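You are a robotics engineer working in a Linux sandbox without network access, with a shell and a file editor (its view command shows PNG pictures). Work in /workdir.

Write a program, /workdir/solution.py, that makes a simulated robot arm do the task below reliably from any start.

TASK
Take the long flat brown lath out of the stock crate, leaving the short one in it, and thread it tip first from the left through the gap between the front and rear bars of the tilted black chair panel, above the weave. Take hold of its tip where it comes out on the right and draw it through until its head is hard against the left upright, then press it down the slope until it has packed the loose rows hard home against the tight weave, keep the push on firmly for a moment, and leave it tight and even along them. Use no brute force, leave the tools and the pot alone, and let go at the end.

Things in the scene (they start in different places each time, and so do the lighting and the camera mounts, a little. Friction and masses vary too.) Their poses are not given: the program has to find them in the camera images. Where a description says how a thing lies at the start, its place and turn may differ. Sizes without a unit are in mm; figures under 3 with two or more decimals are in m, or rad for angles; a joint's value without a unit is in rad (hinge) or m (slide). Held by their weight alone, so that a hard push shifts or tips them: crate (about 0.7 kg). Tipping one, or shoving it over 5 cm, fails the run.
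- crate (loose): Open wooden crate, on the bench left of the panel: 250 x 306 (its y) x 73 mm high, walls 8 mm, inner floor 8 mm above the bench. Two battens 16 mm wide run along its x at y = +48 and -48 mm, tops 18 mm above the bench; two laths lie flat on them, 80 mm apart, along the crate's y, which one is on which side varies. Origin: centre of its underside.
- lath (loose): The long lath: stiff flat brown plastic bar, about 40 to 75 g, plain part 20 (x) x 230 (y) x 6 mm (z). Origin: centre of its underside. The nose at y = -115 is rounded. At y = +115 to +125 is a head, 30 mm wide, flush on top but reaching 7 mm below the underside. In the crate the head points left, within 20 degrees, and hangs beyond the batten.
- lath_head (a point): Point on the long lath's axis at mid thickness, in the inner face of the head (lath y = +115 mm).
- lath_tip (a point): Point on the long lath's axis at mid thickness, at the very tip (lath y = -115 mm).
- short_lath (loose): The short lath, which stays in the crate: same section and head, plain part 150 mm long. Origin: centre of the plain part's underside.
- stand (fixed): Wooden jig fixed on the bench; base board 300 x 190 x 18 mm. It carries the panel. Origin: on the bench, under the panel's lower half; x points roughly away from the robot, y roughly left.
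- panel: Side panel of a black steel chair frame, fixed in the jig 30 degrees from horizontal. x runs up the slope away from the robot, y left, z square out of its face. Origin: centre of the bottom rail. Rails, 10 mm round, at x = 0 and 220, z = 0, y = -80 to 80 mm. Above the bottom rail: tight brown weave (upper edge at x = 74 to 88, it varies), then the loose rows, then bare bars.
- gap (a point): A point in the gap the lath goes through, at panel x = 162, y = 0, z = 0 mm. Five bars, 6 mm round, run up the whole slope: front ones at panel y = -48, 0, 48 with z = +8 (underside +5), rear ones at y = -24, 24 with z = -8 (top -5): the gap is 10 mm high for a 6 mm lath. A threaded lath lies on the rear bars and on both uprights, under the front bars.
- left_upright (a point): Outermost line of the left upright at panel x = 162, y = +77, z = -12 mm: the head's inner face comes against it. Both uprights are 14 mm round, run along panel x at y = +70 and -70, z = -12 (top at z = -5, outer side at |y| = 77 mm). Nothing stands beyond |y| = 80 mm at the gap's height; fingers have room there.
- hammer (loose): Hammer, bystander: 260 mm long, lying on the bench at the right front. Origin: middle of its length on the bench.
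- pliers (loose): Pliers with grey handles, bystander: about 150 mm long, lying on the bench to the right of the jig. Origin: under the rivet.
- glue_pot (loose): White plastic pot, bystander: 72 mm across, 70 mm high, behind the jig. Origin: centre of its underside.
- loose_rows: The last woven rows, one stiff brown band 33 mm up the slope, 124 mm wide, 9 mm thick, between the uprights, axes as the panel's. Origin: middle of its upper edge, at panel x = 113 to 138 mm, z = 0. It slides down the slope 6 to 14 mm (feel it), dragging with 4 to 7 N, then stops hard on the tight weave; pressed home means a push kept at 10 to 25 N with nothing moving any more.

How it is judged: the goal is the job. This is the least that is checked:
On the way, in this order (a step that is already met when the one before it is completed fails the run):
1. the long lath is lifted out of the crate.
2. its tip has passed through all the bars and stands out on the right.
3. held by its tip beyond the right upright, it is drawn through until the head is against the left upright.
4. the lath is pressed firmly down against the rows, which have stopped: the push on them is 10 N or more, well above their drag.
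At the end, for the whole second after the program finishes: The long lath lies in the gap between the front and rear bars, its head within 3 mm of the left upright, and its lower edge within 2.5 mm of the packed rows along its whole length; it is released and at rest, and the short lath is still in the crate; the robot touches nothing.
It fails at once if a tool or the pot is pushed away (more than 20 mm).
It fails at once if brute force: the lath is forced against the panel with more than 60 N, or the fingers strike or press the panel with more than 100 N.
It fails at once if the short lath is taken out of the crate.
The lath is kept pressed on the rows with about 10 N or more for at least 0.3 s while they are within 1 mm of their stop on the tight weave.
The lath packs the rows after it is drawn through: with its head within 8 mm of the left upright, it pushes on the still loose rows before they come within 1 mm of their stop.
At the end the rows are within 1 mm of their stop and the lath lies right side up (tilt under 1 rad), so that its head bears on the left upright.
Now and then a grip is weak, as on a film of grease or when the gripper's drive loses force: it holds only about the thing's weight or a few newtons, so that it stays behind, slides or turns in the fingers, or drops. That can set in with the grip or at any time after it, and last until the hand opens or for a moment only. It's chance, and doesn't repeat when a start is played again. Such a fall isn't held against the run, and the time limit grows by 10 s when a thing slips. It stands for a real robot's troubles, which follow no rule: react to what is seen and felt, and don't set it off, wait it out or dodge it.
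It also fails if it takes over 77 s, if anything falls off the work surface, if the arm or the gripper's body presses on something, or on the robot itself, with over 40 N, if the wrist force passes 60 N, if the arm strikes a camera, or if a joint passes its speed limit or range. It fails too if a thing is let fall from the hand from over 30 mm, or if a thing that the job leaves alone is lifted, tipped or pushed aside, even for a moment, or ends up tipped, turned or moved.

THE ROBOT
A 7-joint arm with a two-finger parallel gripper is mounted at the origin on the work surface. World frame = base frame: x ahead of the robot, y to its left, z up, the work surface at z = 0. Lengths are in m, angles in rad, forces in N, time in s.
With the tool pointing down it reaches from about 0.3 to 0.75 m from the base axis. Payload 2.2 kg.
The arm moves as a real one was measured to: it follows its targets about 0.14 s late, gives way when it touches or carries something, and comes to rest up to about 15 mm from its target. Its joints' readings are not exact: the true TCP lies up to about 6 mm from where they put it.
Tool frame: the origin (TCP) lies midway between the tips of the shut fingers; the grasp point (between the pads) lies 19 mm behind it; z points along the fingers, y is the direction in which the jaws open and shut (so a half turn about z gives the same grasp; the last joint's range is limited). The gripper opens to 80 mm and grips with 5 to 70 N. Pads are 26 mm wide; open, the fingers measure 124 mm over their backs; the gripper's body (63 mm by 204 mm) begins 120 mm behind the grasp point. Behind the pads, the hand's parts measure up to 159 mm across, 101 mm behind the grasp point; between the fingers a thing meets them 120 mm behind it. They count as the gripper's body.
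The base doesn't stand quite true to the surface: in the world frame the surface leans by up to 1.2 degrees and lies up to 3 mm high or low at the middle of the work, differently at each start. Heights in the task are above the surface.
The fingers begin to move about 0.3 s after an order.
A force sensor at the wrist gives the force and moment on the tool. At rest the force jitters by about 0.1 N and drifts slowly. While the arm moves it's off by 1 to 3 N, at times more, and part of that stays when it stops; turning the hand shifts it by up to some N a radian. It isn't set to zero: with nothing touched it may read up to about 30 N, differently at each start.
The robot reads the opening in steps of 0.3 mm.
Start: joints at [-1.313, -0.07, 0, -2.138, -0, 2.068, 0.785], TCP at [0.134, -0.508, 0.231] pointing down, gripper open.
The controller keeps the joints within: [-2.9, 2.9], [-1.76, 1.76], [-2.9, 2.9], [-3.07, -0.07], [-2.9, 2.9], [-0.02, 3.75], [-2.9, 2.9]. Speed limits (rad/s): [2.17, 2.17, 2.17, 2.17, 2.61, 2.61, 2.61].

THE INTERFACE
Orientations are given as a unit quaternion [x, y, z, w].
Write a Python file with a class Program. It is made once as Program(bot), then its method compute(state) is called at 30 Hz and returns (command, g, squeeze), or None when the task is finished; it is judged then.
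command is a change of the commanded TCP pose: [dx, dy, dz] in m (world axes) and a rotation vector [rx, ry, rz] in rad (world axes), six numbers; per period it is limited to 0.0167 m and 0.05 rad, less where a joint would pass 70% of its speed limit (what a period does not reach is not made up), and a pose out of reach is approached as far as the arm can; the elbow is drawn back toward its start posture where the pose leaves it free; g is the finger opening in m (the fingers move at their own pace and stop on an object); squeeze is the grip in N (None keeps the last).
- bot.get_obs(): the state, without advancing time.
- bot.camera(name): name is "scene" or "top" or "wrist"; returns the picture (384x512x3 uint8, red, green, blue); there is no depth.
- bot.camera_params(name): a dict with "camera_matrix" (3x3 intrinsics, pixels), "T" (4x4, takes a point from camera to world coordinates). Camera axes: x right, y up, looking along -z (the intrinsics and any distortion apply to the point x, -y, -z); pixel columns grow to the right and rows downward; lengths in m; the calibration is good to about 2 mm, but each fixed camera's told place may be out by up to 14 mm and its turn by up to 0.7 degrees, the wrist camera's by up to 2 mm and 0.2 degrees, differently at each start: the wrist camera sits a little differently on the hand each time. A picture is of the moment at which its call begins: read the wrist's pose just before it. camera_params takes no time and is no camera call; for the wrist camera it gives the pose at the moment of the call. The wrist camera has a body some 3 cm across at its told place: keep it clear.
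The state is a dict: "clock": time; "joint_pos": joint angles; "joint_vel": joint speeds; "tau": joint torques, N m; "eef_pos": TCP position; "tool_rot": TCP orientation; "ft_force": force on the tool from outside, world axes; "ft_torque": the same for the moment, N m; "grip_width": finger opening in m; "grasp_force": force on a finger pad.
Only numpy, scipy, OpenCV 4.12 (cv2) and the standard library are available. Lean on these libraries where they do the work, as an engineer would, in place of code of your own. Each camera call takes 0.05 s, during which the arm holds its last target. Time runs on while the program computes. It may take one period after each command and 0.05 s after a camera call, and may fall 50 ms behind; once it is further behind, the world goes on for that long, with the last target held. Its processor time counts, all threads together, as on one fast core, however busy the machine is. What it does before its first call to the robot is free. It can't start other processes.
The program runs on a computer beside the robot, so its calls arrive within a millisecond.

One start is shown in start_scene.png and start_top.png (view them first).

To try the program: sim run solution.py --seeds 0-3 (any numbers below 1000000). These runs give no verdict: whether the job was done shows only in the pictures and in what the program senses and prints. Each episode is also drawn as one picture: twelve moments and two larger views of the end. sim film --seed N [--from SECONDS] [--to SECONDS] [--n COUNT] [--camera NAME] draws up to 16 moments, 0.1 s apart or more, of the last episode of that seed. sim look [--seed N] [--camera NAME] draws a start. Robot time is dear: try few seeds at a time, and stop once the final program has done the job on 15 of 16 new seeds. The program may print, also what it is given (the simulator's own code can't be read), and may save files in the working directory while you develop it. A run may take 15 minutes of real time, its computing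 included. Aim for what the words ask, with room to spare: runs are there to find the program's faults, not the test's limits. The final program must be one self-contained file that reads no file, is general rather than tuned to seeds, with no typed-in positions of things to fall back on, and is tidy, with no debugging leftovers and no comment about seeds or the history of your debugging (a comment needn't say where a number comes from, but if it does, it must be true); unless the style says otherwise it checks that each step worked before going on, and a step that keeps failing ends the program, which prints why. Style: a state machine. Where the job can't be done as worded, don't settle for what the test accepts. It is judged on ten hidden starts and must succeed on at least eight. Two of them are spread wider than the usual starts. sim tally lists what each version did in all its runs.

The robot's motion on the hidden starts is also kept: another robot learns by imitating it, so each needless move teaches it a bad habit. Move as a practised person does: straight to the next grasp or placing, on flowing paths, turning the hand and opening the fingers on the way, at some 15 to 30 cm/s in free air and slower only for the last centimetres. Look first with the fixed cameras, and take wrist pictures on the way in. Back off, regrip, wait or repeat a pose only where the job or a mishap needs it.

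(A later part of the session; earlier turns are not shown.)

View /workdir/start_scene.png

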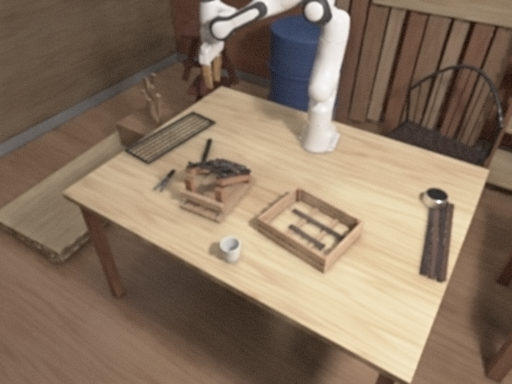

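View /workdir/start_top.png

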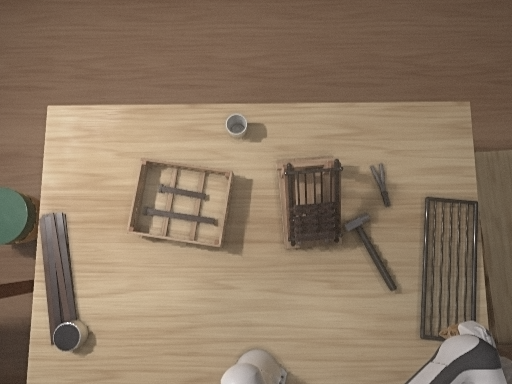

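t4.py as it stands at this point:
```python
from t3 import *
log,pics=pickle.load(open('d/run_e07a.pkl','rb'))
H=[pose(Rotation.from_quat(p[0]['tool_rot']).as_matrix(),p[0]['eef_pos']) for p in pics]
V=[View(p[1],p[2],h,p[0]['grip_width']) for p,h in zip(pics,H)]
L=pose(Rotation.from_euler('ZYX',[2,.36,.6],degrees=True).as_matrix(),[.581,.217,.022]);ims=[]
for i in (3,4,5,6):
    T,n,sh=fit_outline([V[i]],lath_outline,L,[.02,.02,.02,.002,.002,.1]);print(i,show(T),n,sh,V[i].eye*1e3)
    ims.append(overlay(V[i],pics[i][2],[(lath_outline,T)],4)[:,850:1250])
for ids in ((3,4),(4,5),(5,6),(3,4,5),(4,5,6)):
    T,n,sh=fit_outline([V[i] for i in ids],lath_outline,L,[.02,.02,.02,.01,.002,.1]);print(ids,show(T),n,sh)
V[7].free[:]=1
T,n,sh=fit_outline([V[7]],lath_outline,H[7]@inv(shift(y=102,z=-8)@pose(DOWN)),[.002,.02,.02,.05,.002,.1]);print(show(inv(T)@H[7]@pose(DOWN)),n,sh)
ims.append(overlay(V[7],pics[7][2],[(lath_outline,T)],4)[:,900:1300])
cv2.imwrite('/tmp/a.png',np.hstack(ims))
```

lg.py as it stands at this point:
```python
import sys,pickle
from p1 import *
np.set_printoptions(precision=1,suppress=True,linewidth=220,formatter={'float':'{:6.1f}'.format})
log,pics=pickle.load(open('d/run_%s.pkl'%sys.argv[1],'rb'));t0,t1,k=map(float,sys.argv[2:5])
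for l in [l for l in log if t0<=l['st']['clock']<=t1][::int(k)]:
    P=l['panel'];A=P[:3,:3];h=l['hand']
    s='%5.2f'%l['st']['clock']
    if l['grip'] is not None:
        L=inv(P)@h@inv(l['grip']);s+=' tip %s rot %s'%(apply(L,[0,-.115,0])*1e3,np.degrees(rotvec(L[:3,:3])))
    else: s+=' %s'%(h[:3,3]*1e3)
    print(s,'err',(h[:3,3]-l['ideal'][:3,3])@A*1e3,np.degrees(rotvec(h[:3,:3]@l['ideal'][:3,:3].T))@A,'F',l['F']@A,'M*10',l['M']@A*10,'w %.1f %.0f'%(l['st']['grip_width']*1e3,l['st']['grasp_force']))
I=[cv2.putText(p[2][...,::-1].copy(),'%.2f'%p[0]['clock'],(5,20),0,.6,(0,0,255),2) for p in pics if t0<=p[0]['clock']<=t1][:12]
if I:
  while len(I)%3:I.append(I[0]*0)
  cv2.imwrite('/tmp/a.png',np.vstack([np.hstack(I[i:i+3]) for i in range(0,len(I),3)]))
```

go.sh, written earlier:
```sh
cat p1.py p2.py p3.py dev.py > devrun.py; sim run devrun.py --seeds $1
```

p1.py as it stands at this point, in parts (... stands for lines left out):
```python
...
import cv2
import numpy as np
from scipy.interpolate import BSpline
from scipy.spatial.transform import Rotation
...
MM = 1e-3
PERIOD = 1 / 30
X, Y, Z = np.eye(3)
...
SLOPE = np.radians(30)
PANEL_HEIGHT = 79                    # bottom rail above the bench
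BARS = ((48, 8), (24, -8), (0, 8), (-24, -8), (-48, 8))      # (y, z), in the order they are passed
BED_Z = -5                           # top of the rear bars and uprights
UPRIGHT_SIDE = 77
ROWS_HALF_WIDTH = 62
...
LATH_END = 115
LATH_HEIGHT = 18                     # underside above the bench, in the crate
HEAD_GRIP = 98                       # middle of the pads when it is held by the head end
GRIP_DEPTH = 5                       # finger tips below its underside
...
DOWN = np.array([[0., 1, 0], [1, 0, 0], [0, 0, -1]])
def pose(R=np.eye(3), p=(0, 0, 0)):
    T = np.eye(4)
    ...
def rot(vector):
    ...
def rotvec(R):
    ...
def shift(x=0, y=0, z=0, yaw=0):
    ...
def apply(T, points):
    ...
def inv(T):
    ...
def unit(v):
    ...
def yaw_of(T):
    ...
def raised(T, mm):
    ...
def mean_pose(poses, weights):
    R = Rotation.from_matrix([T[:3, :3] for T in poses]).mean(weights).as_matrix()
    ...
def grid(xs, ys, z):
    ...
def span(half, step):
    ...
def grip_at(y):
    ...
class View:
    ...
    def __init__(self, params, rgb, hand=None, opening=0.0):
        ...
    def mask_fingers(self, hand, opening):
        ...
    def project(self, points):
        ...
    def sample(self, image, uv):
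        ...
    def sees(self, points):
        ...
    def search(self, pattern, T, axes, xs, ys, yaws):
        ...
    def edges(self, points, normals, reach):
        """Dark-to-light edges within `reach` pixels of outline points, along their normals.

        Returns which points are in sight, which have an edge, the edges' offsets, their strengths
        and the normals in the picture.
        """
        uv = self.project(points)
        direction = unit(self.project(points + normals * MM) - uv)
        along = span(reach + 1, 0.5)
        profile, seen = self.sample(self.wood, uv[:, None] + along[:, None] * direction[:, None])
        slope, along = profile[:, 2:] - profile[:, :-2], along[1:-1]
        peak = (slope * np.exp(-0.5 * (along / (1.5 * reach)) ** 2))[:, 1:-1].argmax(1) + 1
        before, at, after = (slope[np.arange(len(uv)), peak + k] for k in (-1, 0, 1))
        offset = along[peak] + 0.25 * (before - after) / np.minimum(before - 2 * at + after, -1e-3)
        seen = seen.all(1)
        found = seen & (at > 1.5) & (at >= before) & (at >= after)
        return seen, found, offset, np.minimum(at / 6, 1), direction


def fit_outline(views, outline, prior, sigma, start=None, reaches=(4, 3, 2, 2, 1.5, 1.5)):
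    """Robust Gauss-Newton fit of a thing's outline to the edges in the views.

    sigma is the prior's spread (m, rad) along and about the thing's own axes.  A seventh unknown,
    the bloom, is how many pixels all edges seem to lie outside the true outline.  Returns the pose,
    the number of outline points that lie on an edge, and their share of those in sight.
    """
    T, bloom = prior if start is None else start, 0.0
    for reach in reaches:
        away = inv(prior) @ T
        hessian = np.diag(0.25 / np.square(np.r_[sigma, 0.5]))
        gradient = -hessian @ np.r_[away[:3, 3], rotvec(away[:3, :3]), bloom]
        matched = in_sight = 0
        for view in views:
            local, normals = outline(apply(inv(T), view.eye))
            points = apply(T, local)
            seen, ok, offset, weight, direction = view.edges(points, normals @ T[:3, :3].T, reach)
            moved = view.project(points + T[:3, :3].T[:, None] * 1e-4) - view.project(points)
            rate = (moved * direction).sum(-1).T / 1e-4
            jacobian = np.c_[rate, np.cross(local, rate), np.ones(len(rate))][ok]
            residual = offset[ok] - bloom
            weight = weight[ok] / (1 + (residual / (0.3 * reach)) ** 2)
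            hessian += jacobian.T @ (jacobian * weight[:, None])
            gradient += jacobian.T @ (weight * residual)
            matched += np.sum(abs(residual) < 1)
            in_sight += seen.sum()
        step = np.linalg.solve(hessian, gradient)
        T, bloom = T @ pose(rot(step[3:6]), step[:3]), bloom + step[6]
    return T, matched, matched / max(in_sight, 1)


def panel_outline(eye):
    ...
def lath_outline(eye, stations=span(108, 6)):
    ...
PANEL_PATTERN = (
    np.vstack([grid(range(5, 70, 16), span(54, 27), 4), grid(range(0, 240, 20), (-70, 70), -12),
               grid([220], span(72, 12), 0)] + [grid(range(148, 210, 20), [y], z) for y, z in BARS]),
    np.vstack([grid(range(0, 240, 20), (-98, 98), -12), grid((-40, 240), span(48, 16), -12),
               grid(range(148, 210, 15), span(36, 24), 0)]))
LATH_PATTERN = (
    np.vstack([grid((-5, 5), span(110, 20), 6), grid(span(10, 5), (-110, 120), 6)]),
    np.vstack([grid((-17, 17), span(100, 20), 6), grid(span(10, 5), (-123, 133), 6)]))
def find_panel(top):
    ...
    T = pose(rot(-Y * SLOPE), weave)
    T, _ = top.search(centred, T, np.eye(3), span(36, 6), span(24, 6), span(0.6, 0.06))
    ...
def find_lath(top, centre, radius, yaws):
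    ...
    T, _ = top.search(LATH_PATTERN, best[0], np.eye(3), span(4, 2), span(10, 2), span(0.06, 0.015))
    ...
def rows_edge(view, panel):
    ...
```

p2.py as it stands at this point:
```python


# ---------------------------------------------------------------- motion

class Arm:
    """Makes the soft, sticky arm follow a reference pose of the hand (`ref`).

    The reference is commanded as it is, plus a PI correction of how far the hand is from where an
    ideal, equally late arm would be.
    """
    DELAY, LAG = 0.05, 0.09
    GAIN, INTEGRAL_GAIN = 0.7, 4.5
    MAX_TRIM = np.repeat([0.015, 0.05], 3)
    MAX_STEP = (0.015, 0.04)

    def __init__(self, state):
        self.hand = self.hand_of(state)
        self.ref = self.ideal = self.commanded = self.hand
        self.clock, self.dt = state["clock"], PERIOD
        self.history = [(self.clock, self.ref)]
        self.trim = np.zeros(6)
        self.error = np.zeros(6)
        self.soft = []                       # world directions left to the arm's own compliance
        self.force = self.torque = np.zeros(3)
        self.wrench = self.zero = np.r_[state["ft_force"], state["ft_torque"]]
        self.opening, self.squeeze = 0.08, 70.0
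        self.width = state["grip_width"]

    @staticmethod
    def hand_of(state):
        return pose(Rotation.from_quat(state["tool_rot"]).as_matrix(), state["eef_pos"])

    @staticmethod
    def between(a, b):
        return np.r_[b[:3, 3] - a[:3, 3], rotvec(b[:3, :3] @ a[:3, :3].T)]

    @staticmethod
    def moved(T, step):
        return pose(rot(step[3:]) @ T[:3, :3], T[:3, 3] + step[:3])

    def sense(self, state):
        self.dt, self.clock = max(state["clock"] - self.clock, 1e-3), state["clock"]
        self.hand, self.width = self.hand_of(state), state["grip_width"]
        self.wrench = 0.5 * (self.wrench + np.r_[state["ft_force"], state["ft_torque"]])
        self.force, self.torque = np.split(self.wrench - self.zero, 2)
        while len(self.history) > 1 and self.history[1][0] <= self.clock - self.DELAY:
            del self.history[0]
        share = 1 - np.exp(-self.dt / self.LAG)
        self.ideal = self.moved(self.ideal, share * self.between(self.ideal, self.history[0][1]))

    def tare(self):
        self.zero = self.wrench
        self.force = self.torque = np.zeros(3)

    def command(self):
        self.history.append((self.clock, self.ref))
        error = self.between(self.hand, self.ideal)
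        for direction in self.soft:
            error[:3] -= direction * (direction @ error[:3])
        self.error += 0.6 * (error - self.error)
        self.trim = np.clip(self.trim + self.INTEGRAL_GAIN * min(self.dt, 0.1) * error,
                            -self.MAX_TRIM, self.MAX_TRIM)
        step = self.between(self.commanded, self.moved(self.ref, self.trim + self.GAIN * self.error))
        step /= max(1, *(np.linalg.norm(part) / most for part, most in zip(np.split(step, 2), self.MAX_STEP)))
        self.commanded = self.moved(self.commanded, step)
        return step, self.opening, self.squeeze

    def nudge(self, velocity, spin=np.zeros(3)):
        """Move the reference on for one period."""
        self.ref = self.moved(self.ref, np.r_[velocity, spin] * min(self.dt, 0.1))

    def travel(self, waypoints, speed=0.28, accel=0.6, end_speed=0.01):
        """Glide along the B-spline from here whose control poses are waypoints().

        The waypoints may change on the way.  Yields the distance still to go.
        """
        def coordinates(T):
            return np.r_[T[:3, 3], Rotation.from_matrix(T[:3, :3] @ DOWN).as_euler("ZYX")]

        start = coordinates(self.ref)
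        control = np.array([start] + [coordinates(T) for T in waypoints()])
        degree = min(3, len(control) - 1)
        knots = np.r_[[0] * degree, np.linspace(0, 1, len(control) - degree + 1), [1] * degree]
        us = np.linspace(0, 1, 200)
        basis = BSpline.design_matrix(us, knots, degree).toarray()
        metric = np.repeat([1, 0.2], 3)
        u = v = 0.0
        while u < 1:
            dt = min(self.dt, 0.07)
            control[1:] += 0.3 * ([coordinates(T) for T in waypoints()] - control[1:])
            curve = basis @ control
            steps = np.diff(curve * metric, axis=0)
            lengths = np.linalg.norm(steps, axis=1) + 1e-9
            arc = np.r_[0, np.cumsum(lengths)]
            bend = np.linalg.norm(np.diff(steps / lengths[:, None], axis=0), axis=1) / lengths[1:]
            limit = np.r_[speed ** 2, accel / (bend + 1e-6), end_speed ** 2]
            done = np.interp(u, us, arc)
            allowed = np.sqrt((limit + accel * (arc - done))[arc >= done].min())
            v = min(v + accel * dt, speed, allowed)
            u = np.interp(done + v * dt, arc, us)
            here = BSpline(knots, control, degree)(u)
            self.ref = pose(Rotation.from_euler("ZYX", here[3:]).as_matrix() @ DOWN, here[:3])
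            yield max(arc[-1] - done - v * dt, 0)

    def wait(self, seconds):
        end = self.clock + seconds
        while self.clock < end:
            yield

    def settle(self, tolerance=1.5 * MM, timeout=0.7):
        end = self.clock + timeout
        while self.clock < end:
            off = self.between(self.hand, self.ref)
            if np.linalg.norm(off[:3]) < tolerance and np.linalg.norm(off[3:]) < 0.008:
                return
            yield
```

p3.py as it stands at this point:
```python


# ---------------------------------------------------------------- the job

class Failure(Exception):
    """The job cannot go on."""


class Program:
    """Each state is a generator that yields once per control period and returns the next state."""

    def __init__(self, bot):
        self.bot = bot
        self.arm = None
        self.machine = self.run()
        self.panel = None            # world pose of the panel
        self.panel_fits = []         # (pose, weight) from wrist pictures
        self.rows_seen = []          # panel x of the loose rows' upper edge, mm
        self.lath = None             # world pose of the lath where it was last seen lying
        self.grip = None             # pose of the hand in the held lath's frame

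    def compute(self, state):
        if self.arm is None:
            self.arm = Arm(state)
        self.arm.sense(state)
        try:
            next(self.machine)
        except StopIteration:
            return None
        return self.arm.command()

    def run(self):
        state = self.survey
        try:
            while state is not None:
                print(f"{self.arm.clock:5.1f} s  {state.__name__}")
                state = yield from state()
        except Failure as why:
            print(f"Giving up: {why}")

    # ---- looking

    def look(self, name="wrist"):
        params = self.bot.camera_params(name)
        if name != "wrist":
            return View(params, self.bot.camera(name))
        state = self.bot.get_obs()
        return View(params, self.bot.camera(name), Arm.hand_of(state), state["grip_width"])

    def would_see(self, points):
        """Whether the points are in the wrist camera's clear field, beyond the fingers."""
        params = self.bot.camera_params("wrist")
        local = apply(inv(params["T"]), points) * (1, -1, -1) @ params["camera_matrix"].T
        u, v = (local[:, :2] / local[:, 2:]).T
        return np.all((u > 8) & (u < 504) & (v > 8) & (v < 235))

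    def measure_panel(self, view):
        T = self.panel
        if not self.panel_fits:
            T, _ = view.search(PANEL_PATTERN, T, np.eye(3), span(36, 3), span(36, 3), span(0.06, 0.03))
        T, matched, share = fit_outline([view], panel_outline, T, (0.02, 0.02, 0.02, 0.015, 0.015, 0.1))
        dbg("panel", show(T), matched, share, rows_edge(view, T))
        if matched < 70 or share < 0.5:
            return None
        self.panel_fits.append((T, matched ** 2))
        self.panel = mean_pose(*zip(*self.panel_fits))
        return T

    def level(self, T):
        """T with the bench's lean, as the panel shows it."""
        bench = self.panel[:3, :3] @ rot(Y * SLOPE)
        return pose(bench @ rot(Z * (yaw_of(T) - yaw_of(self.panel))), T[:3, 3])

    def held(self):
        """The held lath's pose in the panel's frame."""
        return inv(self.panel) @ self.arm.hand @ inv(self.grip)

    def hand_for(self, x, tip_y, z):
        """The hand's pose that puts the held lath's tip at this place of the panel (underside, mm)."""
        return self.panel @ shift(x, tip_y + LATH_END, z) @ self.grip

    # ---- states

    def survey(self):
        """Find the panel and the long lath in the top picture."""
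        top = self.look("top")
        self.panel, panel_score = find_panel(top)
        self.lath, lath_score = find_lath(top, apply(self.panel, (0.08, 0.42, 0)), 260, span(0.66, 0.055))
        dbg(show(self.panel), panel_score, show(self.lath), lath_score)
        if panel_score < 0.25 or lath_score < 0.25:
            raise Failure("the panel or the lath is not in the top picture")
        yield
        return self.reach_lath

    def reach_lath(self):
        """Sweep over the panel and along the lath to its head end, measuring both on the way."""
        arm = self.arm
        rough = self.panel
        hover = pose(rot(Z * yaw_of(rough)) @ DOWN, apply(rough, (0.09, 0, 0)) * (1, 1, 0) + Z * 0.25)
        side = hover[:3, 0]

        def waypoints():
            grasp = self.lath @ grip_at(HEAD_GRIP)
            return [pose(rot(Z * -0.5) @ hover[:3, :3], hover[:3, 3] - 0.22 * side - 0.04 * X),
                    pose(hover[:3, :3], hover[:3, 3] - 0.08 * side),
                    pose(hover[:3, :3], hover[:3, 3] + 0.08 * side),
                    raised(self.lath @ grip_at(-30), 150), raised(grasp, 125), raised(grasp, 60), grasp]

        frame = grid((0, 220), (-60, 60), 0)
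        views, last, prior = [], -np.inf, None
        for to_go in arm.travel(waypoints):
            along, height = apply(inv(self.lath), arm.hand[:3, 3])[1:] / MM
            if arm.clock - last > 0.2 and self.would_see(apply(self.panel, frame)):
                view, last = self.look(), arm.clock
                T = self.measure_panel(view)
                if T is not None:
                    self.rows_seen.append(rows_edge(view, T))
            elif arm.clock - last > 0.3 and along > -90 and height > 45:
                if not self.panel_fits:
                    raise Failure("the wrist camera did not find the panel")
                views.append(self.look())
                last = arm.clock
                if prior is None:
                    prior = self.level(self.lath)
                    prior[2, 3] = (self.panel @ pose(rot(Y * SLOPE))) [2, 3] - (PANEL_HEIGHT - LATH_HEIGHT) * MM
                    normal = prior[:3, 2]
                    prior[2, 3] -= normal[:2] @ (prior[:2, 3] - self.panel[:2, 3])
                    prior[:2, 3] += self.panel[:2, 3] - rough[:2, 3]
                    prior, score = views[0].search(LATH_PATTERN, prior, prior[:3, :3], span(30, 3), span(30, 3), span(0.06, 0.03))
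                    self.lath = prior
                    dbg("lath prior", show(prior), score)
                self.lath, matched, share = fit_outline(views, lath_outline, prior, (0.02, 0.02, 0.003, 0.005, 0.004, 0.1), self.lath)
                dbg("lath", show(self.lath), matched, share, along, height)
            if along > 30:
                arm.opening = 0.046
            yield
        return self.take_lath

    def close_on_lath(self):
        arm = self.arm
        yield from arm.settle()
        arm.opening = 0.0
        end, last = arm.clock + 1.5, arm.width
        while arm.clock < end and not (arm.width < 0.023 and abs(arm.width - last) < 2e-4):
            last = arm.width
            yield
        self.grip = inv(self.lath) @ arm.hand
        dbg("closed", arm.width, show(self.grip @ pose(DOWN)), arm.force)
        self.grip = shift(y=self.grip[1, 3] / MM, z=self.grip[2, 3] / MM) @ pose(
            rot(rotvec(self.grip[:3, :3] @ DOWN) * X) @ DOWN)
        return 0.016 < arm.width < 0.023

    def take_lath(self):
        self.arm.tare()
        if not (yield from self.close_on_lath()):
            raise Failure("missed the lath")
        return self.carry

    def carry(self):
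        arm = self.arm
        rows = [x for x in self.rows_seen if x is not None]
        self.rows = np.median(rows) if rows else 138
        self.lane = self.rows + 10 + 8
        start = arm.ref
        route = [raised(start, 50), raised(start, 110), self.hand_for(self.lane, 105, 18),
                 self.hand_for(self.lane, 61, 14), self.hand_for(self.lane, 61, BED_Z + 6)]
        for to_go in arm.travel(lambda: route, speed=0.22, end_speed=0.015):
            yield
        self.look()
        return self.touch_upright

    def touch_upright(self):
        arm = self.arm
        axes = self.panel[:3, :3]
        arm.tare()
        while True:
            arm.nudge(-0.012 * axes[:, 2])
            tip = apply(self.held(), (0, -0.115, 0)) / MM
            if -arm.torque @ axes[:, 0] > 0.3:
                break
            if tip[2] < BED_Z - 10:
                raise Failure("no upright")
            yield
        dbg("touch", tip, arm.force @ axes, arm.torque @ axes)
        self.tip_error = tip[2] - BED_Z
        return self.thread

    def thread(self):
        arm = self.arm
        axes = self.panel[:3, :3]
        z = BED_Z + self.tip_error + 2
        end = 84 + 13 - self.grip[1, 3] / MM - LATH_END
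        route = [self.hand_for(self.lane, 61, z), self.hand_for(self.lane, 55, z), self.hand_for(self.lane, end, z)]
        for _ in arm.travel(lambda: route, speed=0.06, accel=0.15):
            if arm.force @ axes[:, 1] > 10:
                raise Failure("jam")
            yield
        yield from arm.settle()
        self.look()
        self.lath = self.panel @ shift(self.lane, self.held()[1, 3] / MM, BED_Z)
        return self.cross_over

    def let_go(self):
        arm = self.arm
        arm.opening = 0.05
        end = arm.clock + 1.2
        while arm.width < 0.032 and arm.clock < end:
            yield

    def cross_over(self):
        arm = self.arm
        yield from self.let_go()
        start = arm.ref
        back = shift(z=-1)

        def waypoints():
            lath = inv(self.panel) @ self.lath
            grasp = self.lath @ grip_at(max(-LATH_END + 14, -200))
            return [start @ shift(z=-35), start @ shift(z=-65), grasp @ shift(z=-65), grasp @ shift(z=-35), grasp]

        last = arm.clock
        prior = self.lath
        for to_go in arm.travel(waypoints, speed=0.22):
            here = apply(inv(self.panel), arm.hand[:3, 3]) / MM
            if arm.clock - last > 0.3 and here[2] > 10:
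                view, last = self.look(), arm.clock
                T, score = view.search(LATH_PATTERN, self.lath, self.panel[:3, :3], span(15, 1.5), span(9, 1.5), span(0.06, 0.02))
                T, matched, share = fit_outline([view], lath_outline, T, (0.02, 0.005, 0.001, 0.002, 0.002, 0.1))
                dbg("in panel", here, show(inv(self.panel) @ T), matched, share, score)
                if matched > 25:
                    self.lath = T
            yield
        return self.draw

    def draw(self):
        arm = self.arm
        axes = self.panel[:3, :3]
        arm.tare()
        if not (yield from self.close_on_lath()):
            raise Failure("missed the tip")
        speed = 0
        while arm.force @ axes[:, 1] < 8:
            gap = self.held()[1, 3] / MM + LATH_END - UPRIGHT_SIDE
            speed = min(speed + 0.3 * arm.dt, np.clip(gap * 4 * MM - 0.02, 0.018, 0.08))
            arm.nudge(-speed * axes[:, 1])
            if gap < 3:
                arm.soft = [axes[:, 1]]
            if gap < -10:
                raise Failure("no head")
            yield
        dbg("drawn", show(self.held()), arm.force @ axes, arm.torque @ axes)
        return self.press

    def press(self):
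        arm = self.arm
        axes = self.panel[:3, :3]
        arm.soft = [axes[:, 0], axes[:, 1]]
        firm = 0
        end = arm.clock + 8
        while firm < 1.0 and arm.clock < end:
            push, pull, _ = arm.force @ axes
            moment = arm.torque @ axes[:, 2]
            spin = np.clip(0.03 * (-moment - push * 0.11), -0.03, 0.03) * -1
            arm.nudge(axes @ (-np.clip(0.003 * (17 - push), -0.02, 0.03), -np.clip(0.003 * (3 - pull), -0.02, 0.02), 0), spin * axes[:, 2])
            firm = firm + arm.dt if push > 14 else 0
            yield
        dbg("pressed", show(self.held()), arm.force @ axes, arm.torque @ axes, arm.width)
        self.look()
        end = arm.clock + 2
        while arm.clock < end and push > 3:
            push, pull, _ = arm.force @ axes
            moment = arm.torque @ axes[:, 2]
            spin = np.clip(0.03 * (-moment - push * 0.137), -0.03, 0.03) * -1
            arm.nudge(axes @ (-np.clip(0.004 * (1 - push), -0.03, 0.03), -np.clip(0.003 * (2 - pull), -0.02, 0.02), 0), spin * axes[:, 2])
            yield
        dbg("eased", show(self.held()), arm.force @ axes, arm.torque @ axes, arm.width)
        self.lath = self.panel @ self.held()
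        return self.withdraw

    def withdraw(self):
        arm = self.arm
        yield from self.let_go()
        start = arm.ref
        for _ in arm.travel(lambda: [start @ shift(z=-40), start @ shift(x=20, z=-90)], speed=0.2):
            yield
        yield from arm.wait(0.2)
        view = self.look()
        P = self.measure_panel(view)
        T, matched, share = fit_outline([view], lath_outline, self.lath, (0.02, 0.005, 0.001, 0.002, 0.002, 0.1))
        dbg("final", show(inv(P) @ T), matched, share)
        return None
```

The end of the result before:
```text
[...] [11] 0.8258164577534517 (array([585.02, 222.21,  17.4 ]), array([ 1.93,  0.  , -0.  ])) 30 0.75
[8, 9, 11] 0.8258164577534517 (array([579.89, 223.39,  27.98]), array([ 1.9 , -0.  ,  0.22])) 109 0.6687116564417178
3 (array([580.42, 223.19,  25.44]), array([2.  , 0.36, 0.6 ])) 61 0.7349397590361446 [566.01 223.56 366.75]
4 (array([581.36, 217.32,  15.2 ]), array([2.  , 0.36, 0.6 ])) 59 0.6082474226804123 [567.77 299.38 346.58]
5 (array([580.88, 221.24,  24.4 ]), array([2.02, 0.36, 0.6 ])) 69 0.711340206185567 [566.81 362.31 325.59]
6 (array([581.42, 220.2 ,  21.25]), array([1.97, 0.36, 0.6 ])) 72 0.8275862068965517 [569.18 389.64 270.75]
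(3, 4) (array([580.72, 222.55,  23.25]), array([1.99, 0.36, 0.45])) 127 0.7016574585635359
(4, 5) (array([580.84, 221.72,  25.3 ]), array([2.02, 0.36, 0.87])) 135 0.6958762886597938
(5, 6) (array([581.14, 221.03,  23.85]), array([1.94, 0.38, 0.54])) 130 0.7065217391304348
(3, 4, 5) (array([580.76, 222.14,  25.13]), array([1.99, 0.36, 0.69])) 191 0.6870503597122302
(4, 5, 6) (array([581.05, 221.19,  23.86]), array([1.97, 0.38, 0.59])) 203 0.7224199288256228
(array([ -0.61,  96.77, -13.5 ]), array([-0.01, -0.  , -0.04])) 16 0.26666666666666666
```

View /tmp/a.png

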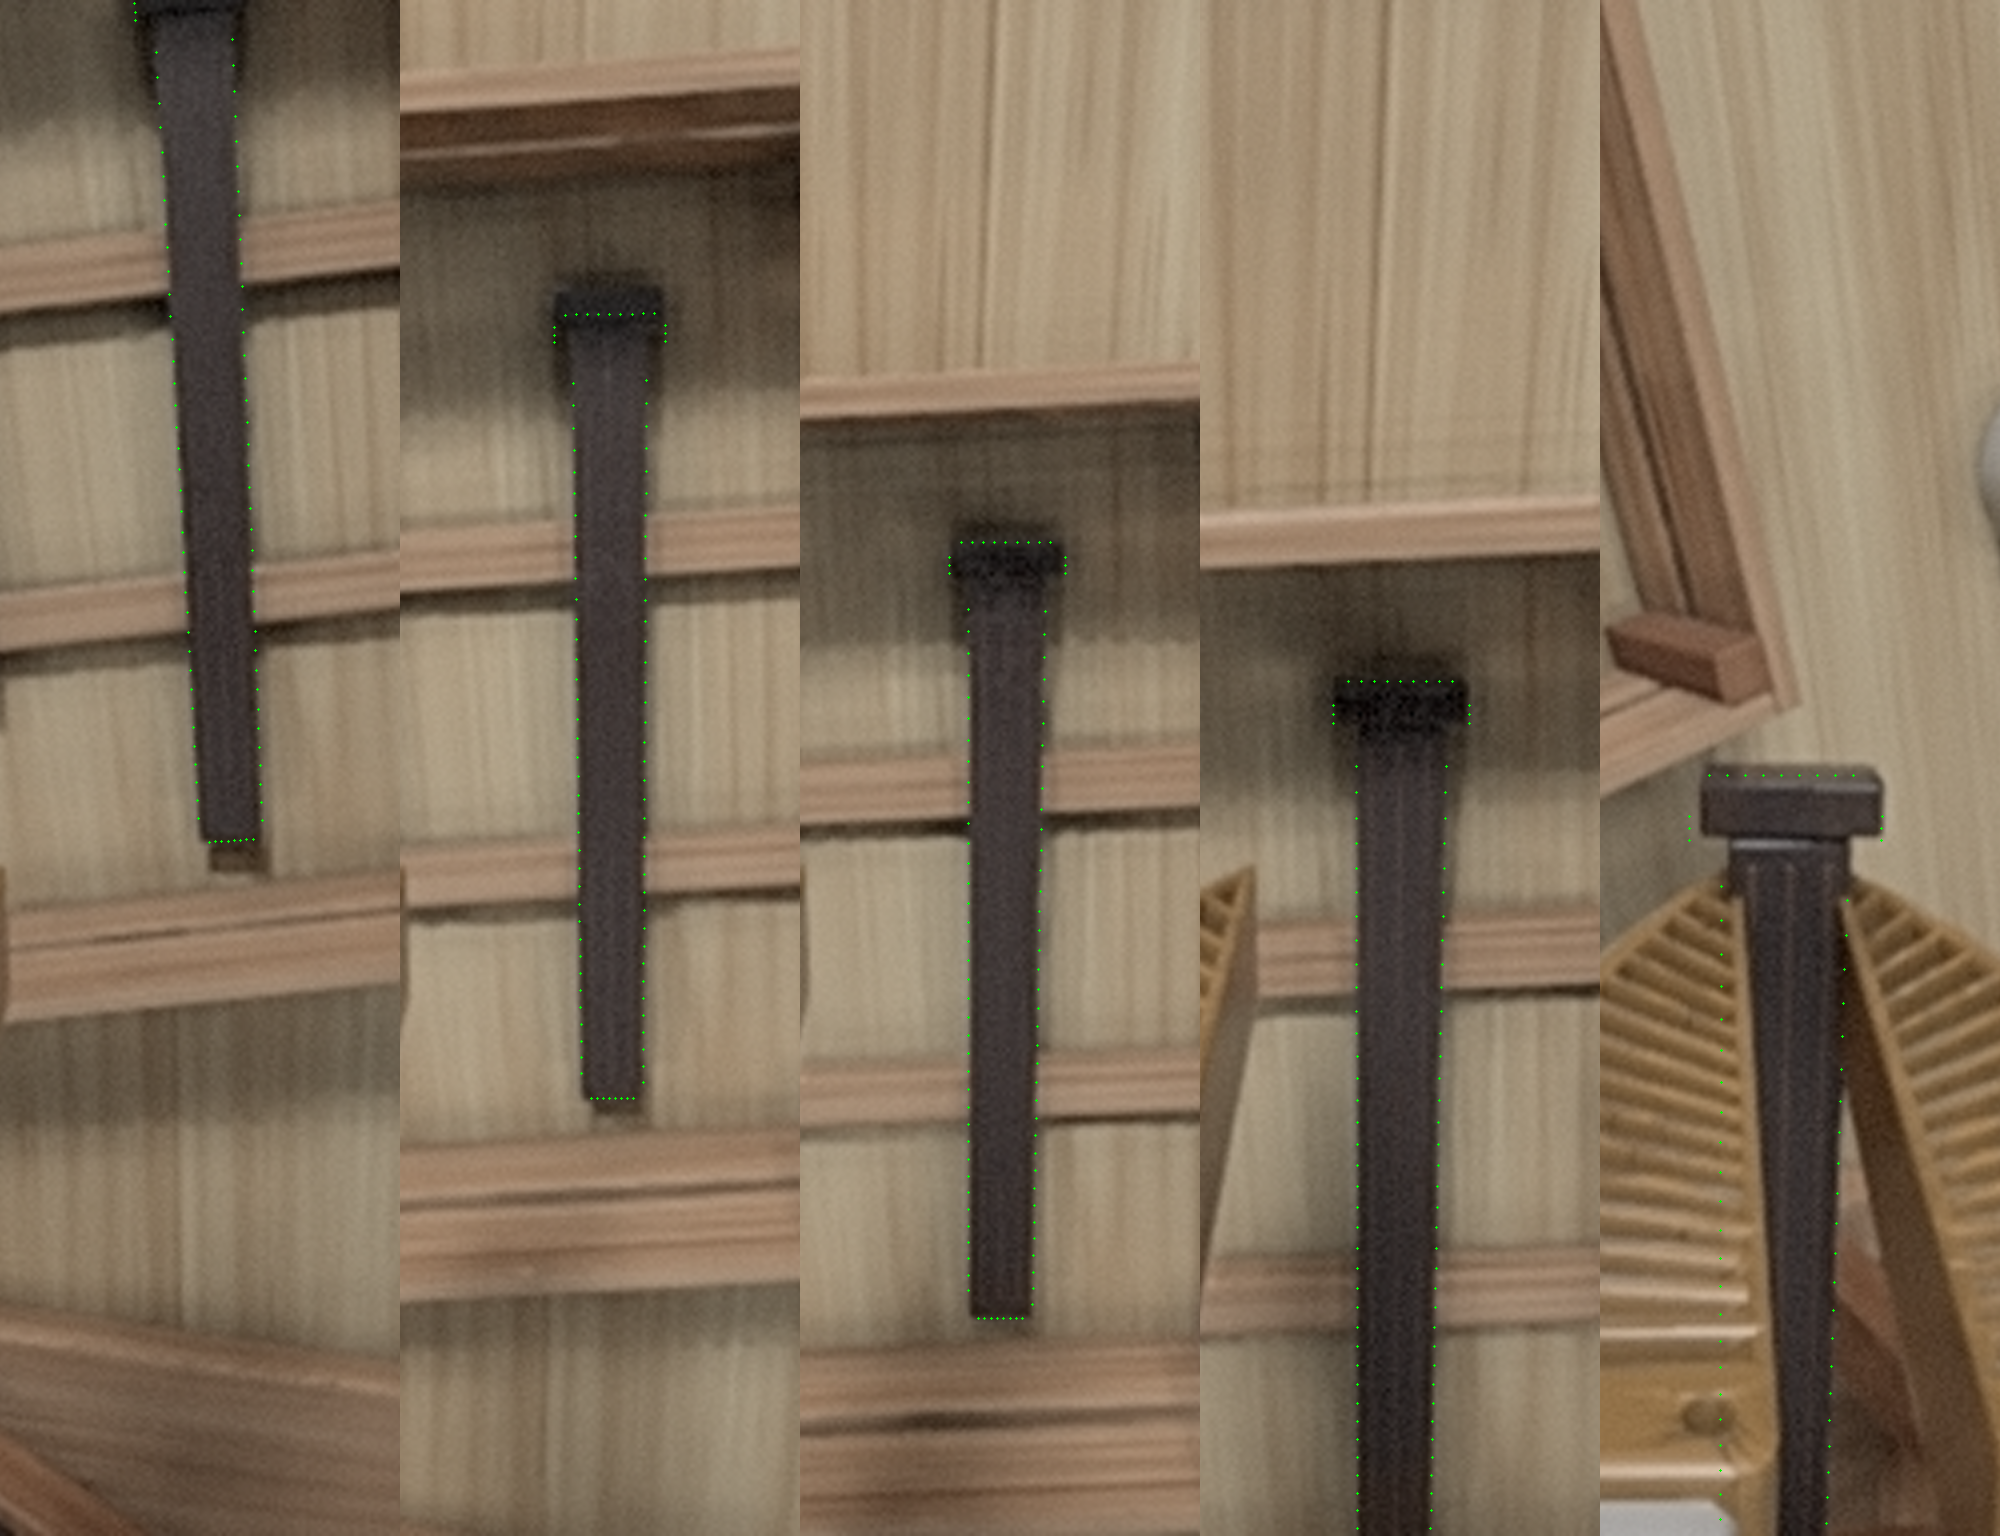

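```bash
cd /workdir; python3 - <<'E'
s=open('p1.py').read()
a=s.index('        peak = (slope');b=s.index('        before, at, after')
s=s[:a]+'''        crest = (slope[:, 1:-1] >= slope[:, :-2]) & (slope[:, 1:-1] >= slope[:, 2:])
        peak = (crest * slope[:, 1:-1] * np.exp(-0.5 * (along[1:-1] / (1.5 * reach)) ** 2)).argmax(1) + 1
'''+s[b:]
s=s.replace("reaches=(4, 3, 2, 2, 1.5, 1.5)","reaches=(6, 4, 3, 2, 2, 2)")
open('p1.py','w').write(s)
s=open('p2.py').read()
s=s.replace('''    DELAY, LAG = 0.05, 0.09
    GAIN, INTEGRAL_GAIN = 0.7, 4.5
''','''    FREQUENCY, DAMPING = 10.0, 0.68      # of the ideal arm
    GAIN, INTEGRAL_GAIN, RATE_GAIN = 0.8, 5.5, np.repeat([0.065, 0.025], 3)
''').replace("PI corr","PID corr")
s=s.replace("        self.history = [(self.clock, self.ref)]\n","        self.ideal_rate = np.zeros(6)\n")
a=s.index('        while len(self.history)');b=s.index('    def tare')
s=s[:a]+'''        behind, step = self.between(self.ideal, self.ref), np.zeros(6)
        count = int(np.ceil(self.dt / 0.005))
        for _ in range(count):
            pull = self.FREQUENCY * (self.FREQUENCY * (behind - step) - 2 * self.DAMPING * self.ideal_rate)
            self.ideal_rate += pull * self.dt / count
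            step += self.ideal_rate * self.dt / count
        self.ideal = self.moved(self.ideal, step)

'''+s[b:]
s=s.replace("        self.history.append((self.clock, self.ref))\n","")
s=s.replace("        self.error += 0.6 * (error - self.error)\n","        change = 0.7 * (error - self.error)\n        self.error += change\n")
s=s.replace("        step = self.between(self.commanded, self.moved(self.ref, self.trim + self.GAIN * self.error))","        correction = self.trim + self.GAIN * self.error + self.RATE_GAIN * change / self.dt\n        step = self.between(self.commanded, self.moved(self.ref, correction))")
s=s.replace('max(state["clock"] - self.clock, 1e-3)','max(state["clock"] - self.clock, PERIOD)')
open('p2.py','w').write(s)
s=open('p3.py').read()
s=s.replace("return 0.016 < arm.width","return 0.013 < arm.width")
open('p3.py','w').write(s)
E
python3 t3.py | tail -12; python3 t4.py; sh go.sh 0
```

```text
1 0.6833300739468946 (array([ 443.04, -205.48,  106.8 ]), array([-17.26, -29.91,   1.34])) 8 0.2857142857142857 None 0.006499290466308594 0.0067136287689208984
2 1.0285325560356795 (array([ 444.82, -170.34,   80.04]), array([-11.95, -29.63,   0.8 ])) 158 0.9875 120.5 0.006432294845581055 0.006434202194213867
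3 1.0377213744441418 (array([ 444.9 , -170.42,   80.14]), array([-11.97, -29.59,   0.74])) 158 0.9875 120.0 0.006580829620361328 0.006541728973388672
4 0.9938015000199489 (array([ 447.26, -170.57,   79.43]), array([-11.72, -29.82,   0.57])) 163 0.8624338624338624 121.0 0.006478071212768555 0.006540775299072266
5 1.114146761337926 (array([ 447.96, -169.87,   79.66]), array([-11.76, -29.53,   0.75])) 103 0.7744360902255639 121.0 0.006735086441040039 0.006463527679443359
6 1.0684433404250995 (array([ 446.82, -171.24,   79.25]), array([-11.76, -29.58,   0.48])) 139 0.952054794520548 120.5 0.006412982940673828 0.006531953811645508
7 1.000760746601979 (array([ 446.82, -171.23,   79.86]), array([-11.72, -29.37,   0.02])) 93 0.8691588785046729 None 0.00638890266418457 0.0064792633056640625
[8] 0.7911098842221826 (array([583.28, 222.82,  17.07]), array([ 1.9 , -0.  ,  0.02])) 58 1.0
[9] 0.8224418732226488 (array([583.96, 226.04,  16.64]), array([ 1.72, -0.  , -0.03])) 63 0.9264705882352942
[10] 0.8349693277233765 (array([583.71, 226.  ,  17.48]), array([1.99, 0.01, 0.05])) 65 0.9558823529411765
[11] 0.8258164577534517 (array([585.16, 222.27,  17.61]), array([ 2.08, -0.  ,  0.05])) 39 0.975
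[8, 9, 11] 0.8258164577534517 (array([579.98, 223.47,  27.95]), array([1.9 , 0.  , 0.21])) 154 0.9447852760736196
3 (array([580.46, 223.23,  25.49]), array([1.98, 0.36, 0.6 ])) 75 0.9146341463414634 [566.01 223.56 366.75]
4 (array([580.78, 222.51,  25.03]), array([1.99, 0.36, 0.6 ])) 92 0.9484536082474226 [567.77 299.38 346.58]
5 (array([580.9 , 221.28,  24.43]), array([1.99, 0.36, 0.6 ])) 96 0.9896907216494846 [566.81 362.31 325.59]
6 (array([581.49, 219.75,  18.76]), array([1.97, 0.36, 0.6 ])) 86 0.9885057471264368 [569.18 389.64 270.75]
(3, 4) (array([580.67, 222.62,  24.16]), array([1.98, 0.36, 0.51])) 170 0.9392265193370166
(4, 5) (array([580.81, 222.  ,  26.14]), array([2.01, 0.36, 1.06])) 186 0.9587628865979382
(5, 6) (array([581.12, 221.13,  23.99]), array([1.94, 0.38, 0.56])) 180 0.9782608695652174
(3, 4, 5) (array([580.73, 222.24,  25.41]), array([1.99, 0.37, 0.77])) 257 0.927797833935018
(4, 5, 6) (array([580.97, 221.7 ,  25.54]), array([1.98, 0.39, 1.05])) 269 0.9572953736654805
(array([-1.95, 98.82, -4.95]), array([ 0.33, -0.  ,  1.  ])) 33 0.532258064516129
seed 0: ran (12.23 s)
  peaks (forces smoothed over 0.04 s; joint_speed as a share of its limit): {'wrist_N': 1.96, 'joint_speed': 0.33}
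  printed:
      0.0 s  survey
       0.00 [ 449.02 -167.93   79.  ] [-11.17 -30.     0.  ] 0.6866 [584.34 230.8   18.  ] [2.29 0.   0.  ] 0.6237
      0.1 s  reach_lath
       2.85 panel [ 445.87 -171.59   79.54] [-11.78 -29.54   0.59] 209 0.8932 120.5
       3.07 panel [ 446.24 -171.1    79.7 ] [-11.85 -29.52   0.72] 192 0.9505 120.5
       4.42 lath prior [581.6  221.38  22.26] [2.3  0.32 0.66] 0.7768
       4.42 lath [580.72 222.33  22.04] [2.05 0.32 0.65] 75 0.8929 -84.4518 161.9102
       4.73 lath [580.66 222.51  23.5 ] [2.02 0.33 0.6 ] 170 0.9444 2.1721 139.1886
       5.05 lath [580.74 222.22  24.26] [2.   0.34 0.64] 258 0.9314 69.4615 115.1978
       5.37 lath [580.85 221.87  24.2 ] [1.97 0.43 0.8 ] 338 0.9286 97.3288 65.635
      5.9 s  take_lath
       7.28 closed 0.0159 [-0.11 97.91 -5.05] [ 0.    0.05 -0.05] [-0.08  0.59  0.09]
      7.3 s  carry
      9.4 s  touch_upright
    Giving up: no upright
    d/run_e5f3.pkl
seed 0 drawn, picture: /workdir/pics/film_16_0.png
1 run
```

```bash
cd /workdir; python3 lg.py e5f3 4.9 20 3; sim film --seed 0 --from 9.3 --to 11 --n 4 --camera scene
```

```text
 4.92 [ 578.7  263.2  150.6] err [   0.4   -0.8    0.7] [   0.0    0.1    0.1] F [   0.2   -1.7    0.2] M*10 [  -2.4   -1.4    0.6] w 80.1 0
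 5.02 [ 578.8  283.9  142.8] err [   1.1   -0.2    1.2] [   0.0    0.0    0.0] F [   0.6   -1.6    0.3] M*10 [  -2.1   -1.5    0.5] w 80.1 0
 5.17 [ 577.5  308.8  124.9] err [  -0.5    2.9    0.8] [   0.1    0.2    0.1] F [  -0.9   -1.3    0.3] M*10 [  -1.2   -0.7    0.0] w 80.1 0
 5.27 [ 578.5  315.9  109.9] err [   0.9    2.1    0.4] [   0.1    0.1    0.0] F [   0.2   -1.2    0.6] M*10 [  -1.3   -1.0    0.1] w 75.3 0
 5.37 [ 580.1  318.9   91.0] err [   2.6    1.0   -0.7] [   0.0    0.0   -0.1] F [  -0.0   -1.2    0.5] M*10 [  -2.0   -1.4    0.4] w 65.9 0
 5.52 [ 580.4  321.3   62.4] err [   1.8    1.5   -2.8] [  -0.0    0.3   -0.1] F [  -0.4   -1.8    0.3] M*10 [  -2.3   -1.3    0.6] w 51.1 0
 5.62 [ 581.1  322.3   47.1] err [   2.0    2.5   -3.2] [   0.0    0.1   -0.1] F [  -0.4   -1.1    0.2] M*10 [  -2.0   -1.6    0.4] w 46.6 0
 5.72 [ 580.2  321.3   34.6] err [   1.2    1.6   -3.0] [  -0.0    0.0   -0.1] F [  -0.1   -1.4   -0.2] M*10 [  -2.3   -1.6    0.5] w 46.0 0
 5.82 [ 579.3  320.0   25.9] err [   0.8    0.4   -2.4] [  -0.2   -0.1    0.1] F [  -0.4   -1.6   -0.3] M*10 [  -2.5   -1.3    0.7] w 46.0 0
 5.92 [ 579.3  319.4   21.2] err [   1.2   -0.1   -1.7] [  -0.3   -0.3    0.2] F [   0.1   -0.0   -0.0] M*10 [  -0.0    0.0   -0.0] w 46.0 0
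 6.02 [ 579.4  318.9   19.4] err [   1.5   -0.5   -1.5] [  -0.3   -0.4    0.3] F [  -0.1    0.3    0.3] M*10 [   0.1   -0.0   -0.1] w 46.0 0
 6.12 [ 579.3  319.4   19.1] err [   1.3   -0.1   -1.5] [  -0.4   -0.4    0.1] F [  -0.2    0.5    0.3] M*10 [   0.2    0.0   -0.3] w 46.0 0
 6.22 [ 579.0  319.8   18.8] err [   0.6    0.2   -1.9] [  -0.4   -0.3   -0.3] F [   0.1    0.2    0.3] M*10 [   0.1    0.0   -0.2] w 46.0 0
 6.32 [ 578.8  319.9   18.4] err [   0.1    0.3   -2.4] [  -0.4   -0.1   -0.3] F [  -0.0    0.2    0.3] M*10 [   0.0   -0.1   -0.2] w 46.0 0
 6.42 [ 578.5  320.2   18.1] err [  -0.4    0.5   -2.7] [  -0.2   -0.0   -0.2] F [   0.0    0.3    0.3] M*10 [   0.1   -0.2   -0.1] w 46.0 0
 6.52 [ 578.4  320.4   17.9] err [  -0.6    0.7   -2.7] [  -0.1    0.0   -0.2] F [  -0.0    0.2    0.3] M*10 [   0.1   -0.1   -0.1] w 46.0 0
 6.62 [ 578.5  320.6   18.6] err [  -0.2    0.9   -2.2] [  -0.1   -0.0   -0.1] F [  -0.1    0.3    0.4] M*10 [   0.1    0.0   -0.1] w 46.0 0
 6.72 [ 578.9  320.9   19.7] err [   0.6    1.2   -1.3] [   0.0   -0.1   -0.1] F [   0.1    0.4    0.4] M*10 [   0.1   -0.1   -0.2] w 46.0 0
 6.82 [ 578.8  320.9   20.4] err [   0.9    1.2   -0.7] [   0.0   -0.1   -0.1] F [  -0.1    0.4    0.4] M*10 [   0.1   -0.1   -0.2] w 46.0 0
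 6.92 [ 578.3  320.5   20.4] err [   0.6    0.8   -0.5] [   0.0   -0.1   -0.0] F [  -0.2    0.4    0.5] M*10 [   0.1    0.1   -0.2] w 44.9 0
 7.02 [ 577.9  320.1   20.3] err [   0.3    0.3   -0.4] [  -0.0   -0.0   -0.0] F [  -0.3    0.4    0.4] M*10 [   0.0    0.1   -0.1] w 36.6 0
 7.12 [ 577.7  319.9   20.4] err [   0.1    0.1   -0.3] [  -0.0    0.0    0.0] F [  -0.2    0.4    0.3] M*10 [   0.1    0.0   -0.1] w 27.0 0
 7.22 [ 577.5  319.8   20.5] err [   0.0   -0.0   -0.1] [  -0.0    0.0    0.0] F [  -0.3    0.5    0.3] M*10 [   0.2    0.1   -0.2] w 17.3 33
 7.32 tip [  40.4  299.8  -91.8] rot [   3.6   30.0   13.1] err [  -0.1   -0.1   -0.0] [  -0.0    0.0    0.0] F [  -0.1    0.5    0.1] M*10 [   0.2   -0.1   -0.2] w 15.9 70
 7.42 tip [  40.6  299.8  -91.6] rot [   3.7   30.0   13.1] err [  -0.5   -0.1   -0.8] [  -0.0    0.0    0.0] F [  -0.4    0.3   -0.2] M*10 [   0.0   -0.0   -0.1] w 15.9 70
 7.52 tip [  42.5  300.7  -89.9] rot [   3.8   29.9   13.1] err [  -0.7    0.8   -2.9] [   0.1   -0.1   -0.1] F [  -0.6    0.4   -1.0] M*10 [   0.3   -0.1   -0.3] w 15.9 70
 7.62 tip [  47.0  300.9  -82.8] rot [   3.9   29.8   13.0] err [  -1.2    1.0   -4.7] [   0.2   -0.2   -0.1] F [  -0.8    0.5   -1.6] M*10 [   0.7   -0.2   -0.4] w 15.9 70
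 7.72 tip [  55.0  299.6  -67.5] rot [   3.7   29.8   13.0] err [  -1.7    0.2   -4.0] [   0.0   -0.0   -0.0] F [  -1.3    0.4   -1.4] M*10 [   0.4    0.2   -0.3] w 15.9 70
 7.82 tip [  67.8  298.4  -47.2] rot [   3.7   29.4   12.9] err [   0.8    1.3   -1.0] [   0.0   -0.1   -0.0] F [  -0.9    0.8   -0.7] M*10 [   0.5    0.6   -0.3] w 15.9 70
 7.92 tip [  82.0  295.2  -28.1] rot [   3.8   28.3   12.5] err [   4.8    3.7    2.2] [   0.2   -0.3   -0.0] F [   0.3    1.9    1.0] M*10 [   1.4    0.5   -0.8] w 15.9 70
 8.02 tip [  91.1  285.3  -13.9] rot [   3.7   27.2   11.9] err [   4.0    3.2    3.0] [   0.1    0.0    0.1] F [   0.1    1.0    1.0] M*10 [   1.4    0.9   -0.7] w 15.9 70
 8.12 tip [  96.8  271.3   -6.2] rot [   3.7   25.6   11.0] err [   1.7    3.1    1.5] [   0.1    0.5    0.2] F [  -0.4    1.1    0.7] M*10 [   0.7    2.1   -0.3] w 15.9 70
 8.22 tip [ 103.3  255.0   -2.9] rot [   3.9   23.3    9.9] err [   1.2    3.4   -0.5] [   0.5    0.6    0.2] F [  -0.5    1.1    0.4] M*10 [   0.9    2.6   -0.4] w 15.9 70
 8.32 tip [ 110.3  234.2    1.6] rot [   3.4   20.4    9.0] err [   1.4    0.4   -1.3] [   0.3    0.5    0.5] F [   0.0    0.1   -0.2] M*10 [   0.0    3.2    0.2] w 15.9 70
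 8.42 tip [ 114.0  214.4    7.0] rot [   2.9   17.6    7.6] err [   0.4   -0.9   -0.3] [  -0.0    0.3    0.4] F [  -0.3   -0.2    0.4] M*10 [  -0.4    4.7    0.4] w 15.9 70
 8.52 tip [ 117.2  196.7   10.7] rot [   2.6   14.8    6.3] err [  -0.6   -0.3    1.0] [  -0.0    0.2    0.3] F [  -0.7    0.4    0.6] M*10 [   0.0    6.1    0.2] w 15.9 70
 8.62 tip [ 120.8  178.2   12.9] rot [   2.2   12.0    5.1] err [  -1.1   -0.5    1.1] [  -0.1    0.1    0.3] F [  -0.6   -0.0   -0.3] M*10 [   0.2    7.3    0.3] w 15.9 70
 8.72 tip [ 124.4  158.9   14.1] rot [   1.7    9.5    4.0] err [  -1.1   -1.2    0.5] [  -0.2    0.0    0.2] F [  -0.2   -0.1   -0.1] M*10 [   0.2    8.2    0.3] w 15.9 70
 8.82 tip [ 128.0  140.0   14.8] rot [   1.3    7.0    2.9] err [  -0.9   -1.5    0.1] [  -0.2   -0.0    0.1] F [  -0.4    0.6   -0.5] M*10 [   0.2    9.2    0.2] w 15.9 70
 8.92 tip [ 131.1  121.3   15.3] rot [   0.9    4.7    1.9] err [  -0.8   -1.6   -0.0] [  -0.2   -0.0    0.1] F [  -0.6    0.4    0.0] M*10 [   0.2   10.0    0.3] w 15.9 70
 9.02 tip [ 133.2  103.4   15.5] rot [   0.5    2.9    1.1] err [  -1.2   -1.8    0.2] [  -0.1    0.0   -0.0] F [  -0.7   -0.1    0.2] M*10 [   0.1   10.8    0.3] w 15.9 70
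 9.12 tip [ 134.8   87.7   15.3] rot [   0.3    1.5    0.5] err [  -1.4   -1.9    0.7] [  -0.1    0.1   -0.1] F [  -0.7   -0.5    0.4] M*10 [  -0.0   11.4    0.3] w 15.9 70
 9.22 tip [ 135.9   75.0   14.2] rot [   0.1    0.6    0.1] err [  -1.4   -1.7    1.3] [  -0.0    0.0   -0.1] F [  -0.6   -0.5    0.0] M*10 [  -0.1   11.8    0.3] w 15.9 70
 9.32 tip [ 136.4   65.4   12.1] rot [   0.0    0.1   -0.1] err [  -1.5   -1.8    2.3] [  -0.0   -0.0   -0.1] F [  -0.4   -0.1   -0.4] M*10 [  -0.0   12.0    0.3] w 15.9 70
 9.42 tip [ 136.4   59.3   10.6] rot [  -0.1   -0.2   -0.2] err [  -1.6   -2.6    4.9] [  -0.0   -0.1   -0.1] F [   0.0    0.0    0.0] M*10 [   0.0    0.0    0.0] w 15.9 70
 9.57 tip [ 135.4   58.2    7.3] rot [   0.0   -0.2   -0.2] err [  -2.6   -1.9    6.6] [   0.1   -0.1   -0.2] F [   0.3    0.4    0.3] M*10 [   0.6   -0.3    0.0] w 15.9 70
 9.67 tip [ 133.5   59.1    3.2] rot [   0.1    0.0   -0.1] err [  -4.8   -1.3    4.5] [   0.1    0.0   -0.1] F [   0.1    0.3    0.5] M*10 [   0.9    0.3    0.1] w 15.9 70
 9.77 tip [ 133.8   59.6   -0.4] rot [   0.1    0.2    0.0] err [  -4.7   -1.2    1.9] [   0.1    0.2    0.0] F [  -0.4    0.6    0.1] M*10 [   0.8    0.5    0.1] w 15.9 70
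 9.87 tip [ 136.2   60.5   -2.7] rot [   0.0    0.1    0.0] err [  -2.3   -0.5    0.6] [   0.0    0.1   -0.0] F [   0.0    0.7    0.0] M*10 [   0.9   -0.1    0.1] w 15.9 70
 9.97 tip [ 137.5   61.2   -4.2] rot [   0.0    0.0   -0.0] err [  -0.9    0.2    0.2] [   0.0    0.0   -0.0] F [  -0.1    0.6    0.3] M*10 [   0.9   -0.4    0.0] w 15.9 70
10.07 tip [ 137.7   61.4   -5.4] rot [   0.0    0.0   -0.0] err [  -0.8    0.3    0.1] [   0.0    0.0   -0.0] F [  -0.2    0.8    0.1] M*10 [   0.9   -0.1    0.1] w 15.9 70
10.17 tip [ 137.9   61.2   -6.5] rot [   0.0    0.0   -0.0] err [  -0.5    0.2    0.2] [   0.0    0.0   -0.0] F [  -0.0    0.9    0.3] M*10 [   0.9   -0.1   -0.0] w 15.9 70
10.27 tip [ 138.2   61.2   -7.5] rot [   0.0    0.0   -0.0] err [  -0.2    0.2    0.3] [   0.0    0.0   -0.0] F [  -0.2    0.7    0.4] M*10 [   0.6    0.2   -0.2] w 15.9 70
10.37 tip [ 138.2   61.2   -8.6] rot [  -0.0    0.0   -0.0] err [  -0.2    0.2    0.4] [  -0.0    0.0   -0.0] F [  -0.1    0.6    0.6] M*10 [   0.3    0.3   -0.2] w 15.9 70
10.47 tip [ 138.3   61.1   -9.8] rot [  -0.0    0.0   -0.0] err [  -0.1    0.1    0.4] [  -0.0    0.0   -0.0] F [  -0.0    1.0    0.7] M*10 [   0.2    0.4   -0.2] w 15.9 70
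10.57 tip [ 138.4   61.1  -11.0] rot [  -0.0   -0.0   -0.0] err [  -0.0    0.1    0.4] [  -0.0   -0.0   -0.0] F [  -0.2    0.9    1.0] M*10 [   0.2    0.5   -0.3] w 15.9 70
10.67 tip [ 138.4   61.1  -12.2] rot [  -0.0   -0.0   -0.0] err [   0.0    0.1    0.4] [  -0.0   -0.0   -0.0] F [   0.2    1.0    1.2] M*10 [   0.1    0.6   -0.4] w 15.9 70
10.77 tip [ 138.5   61.1  -13.4] rot [  -0.0   -0.0   -0.0] err [   0.1    0.1    0.4] [  -0.0   -0.0   -0.0] F [  -0.2    1.1    1.5] M*10 [   0.1    0.7   -0.5] w 15.9 70
10.87 tip [ 138.6   61.0  -14.6] rot [  -0.0   -0.0   -0.0] err [   0.2    0.0    0.4] [  -0.0   -0.0   -0.0] F [  -0.3    1.2    1.8] M*10 [  -0.0    0.8   -0.5] w 15.9 70
picture: /workdir/pics/part_0_0.png
```

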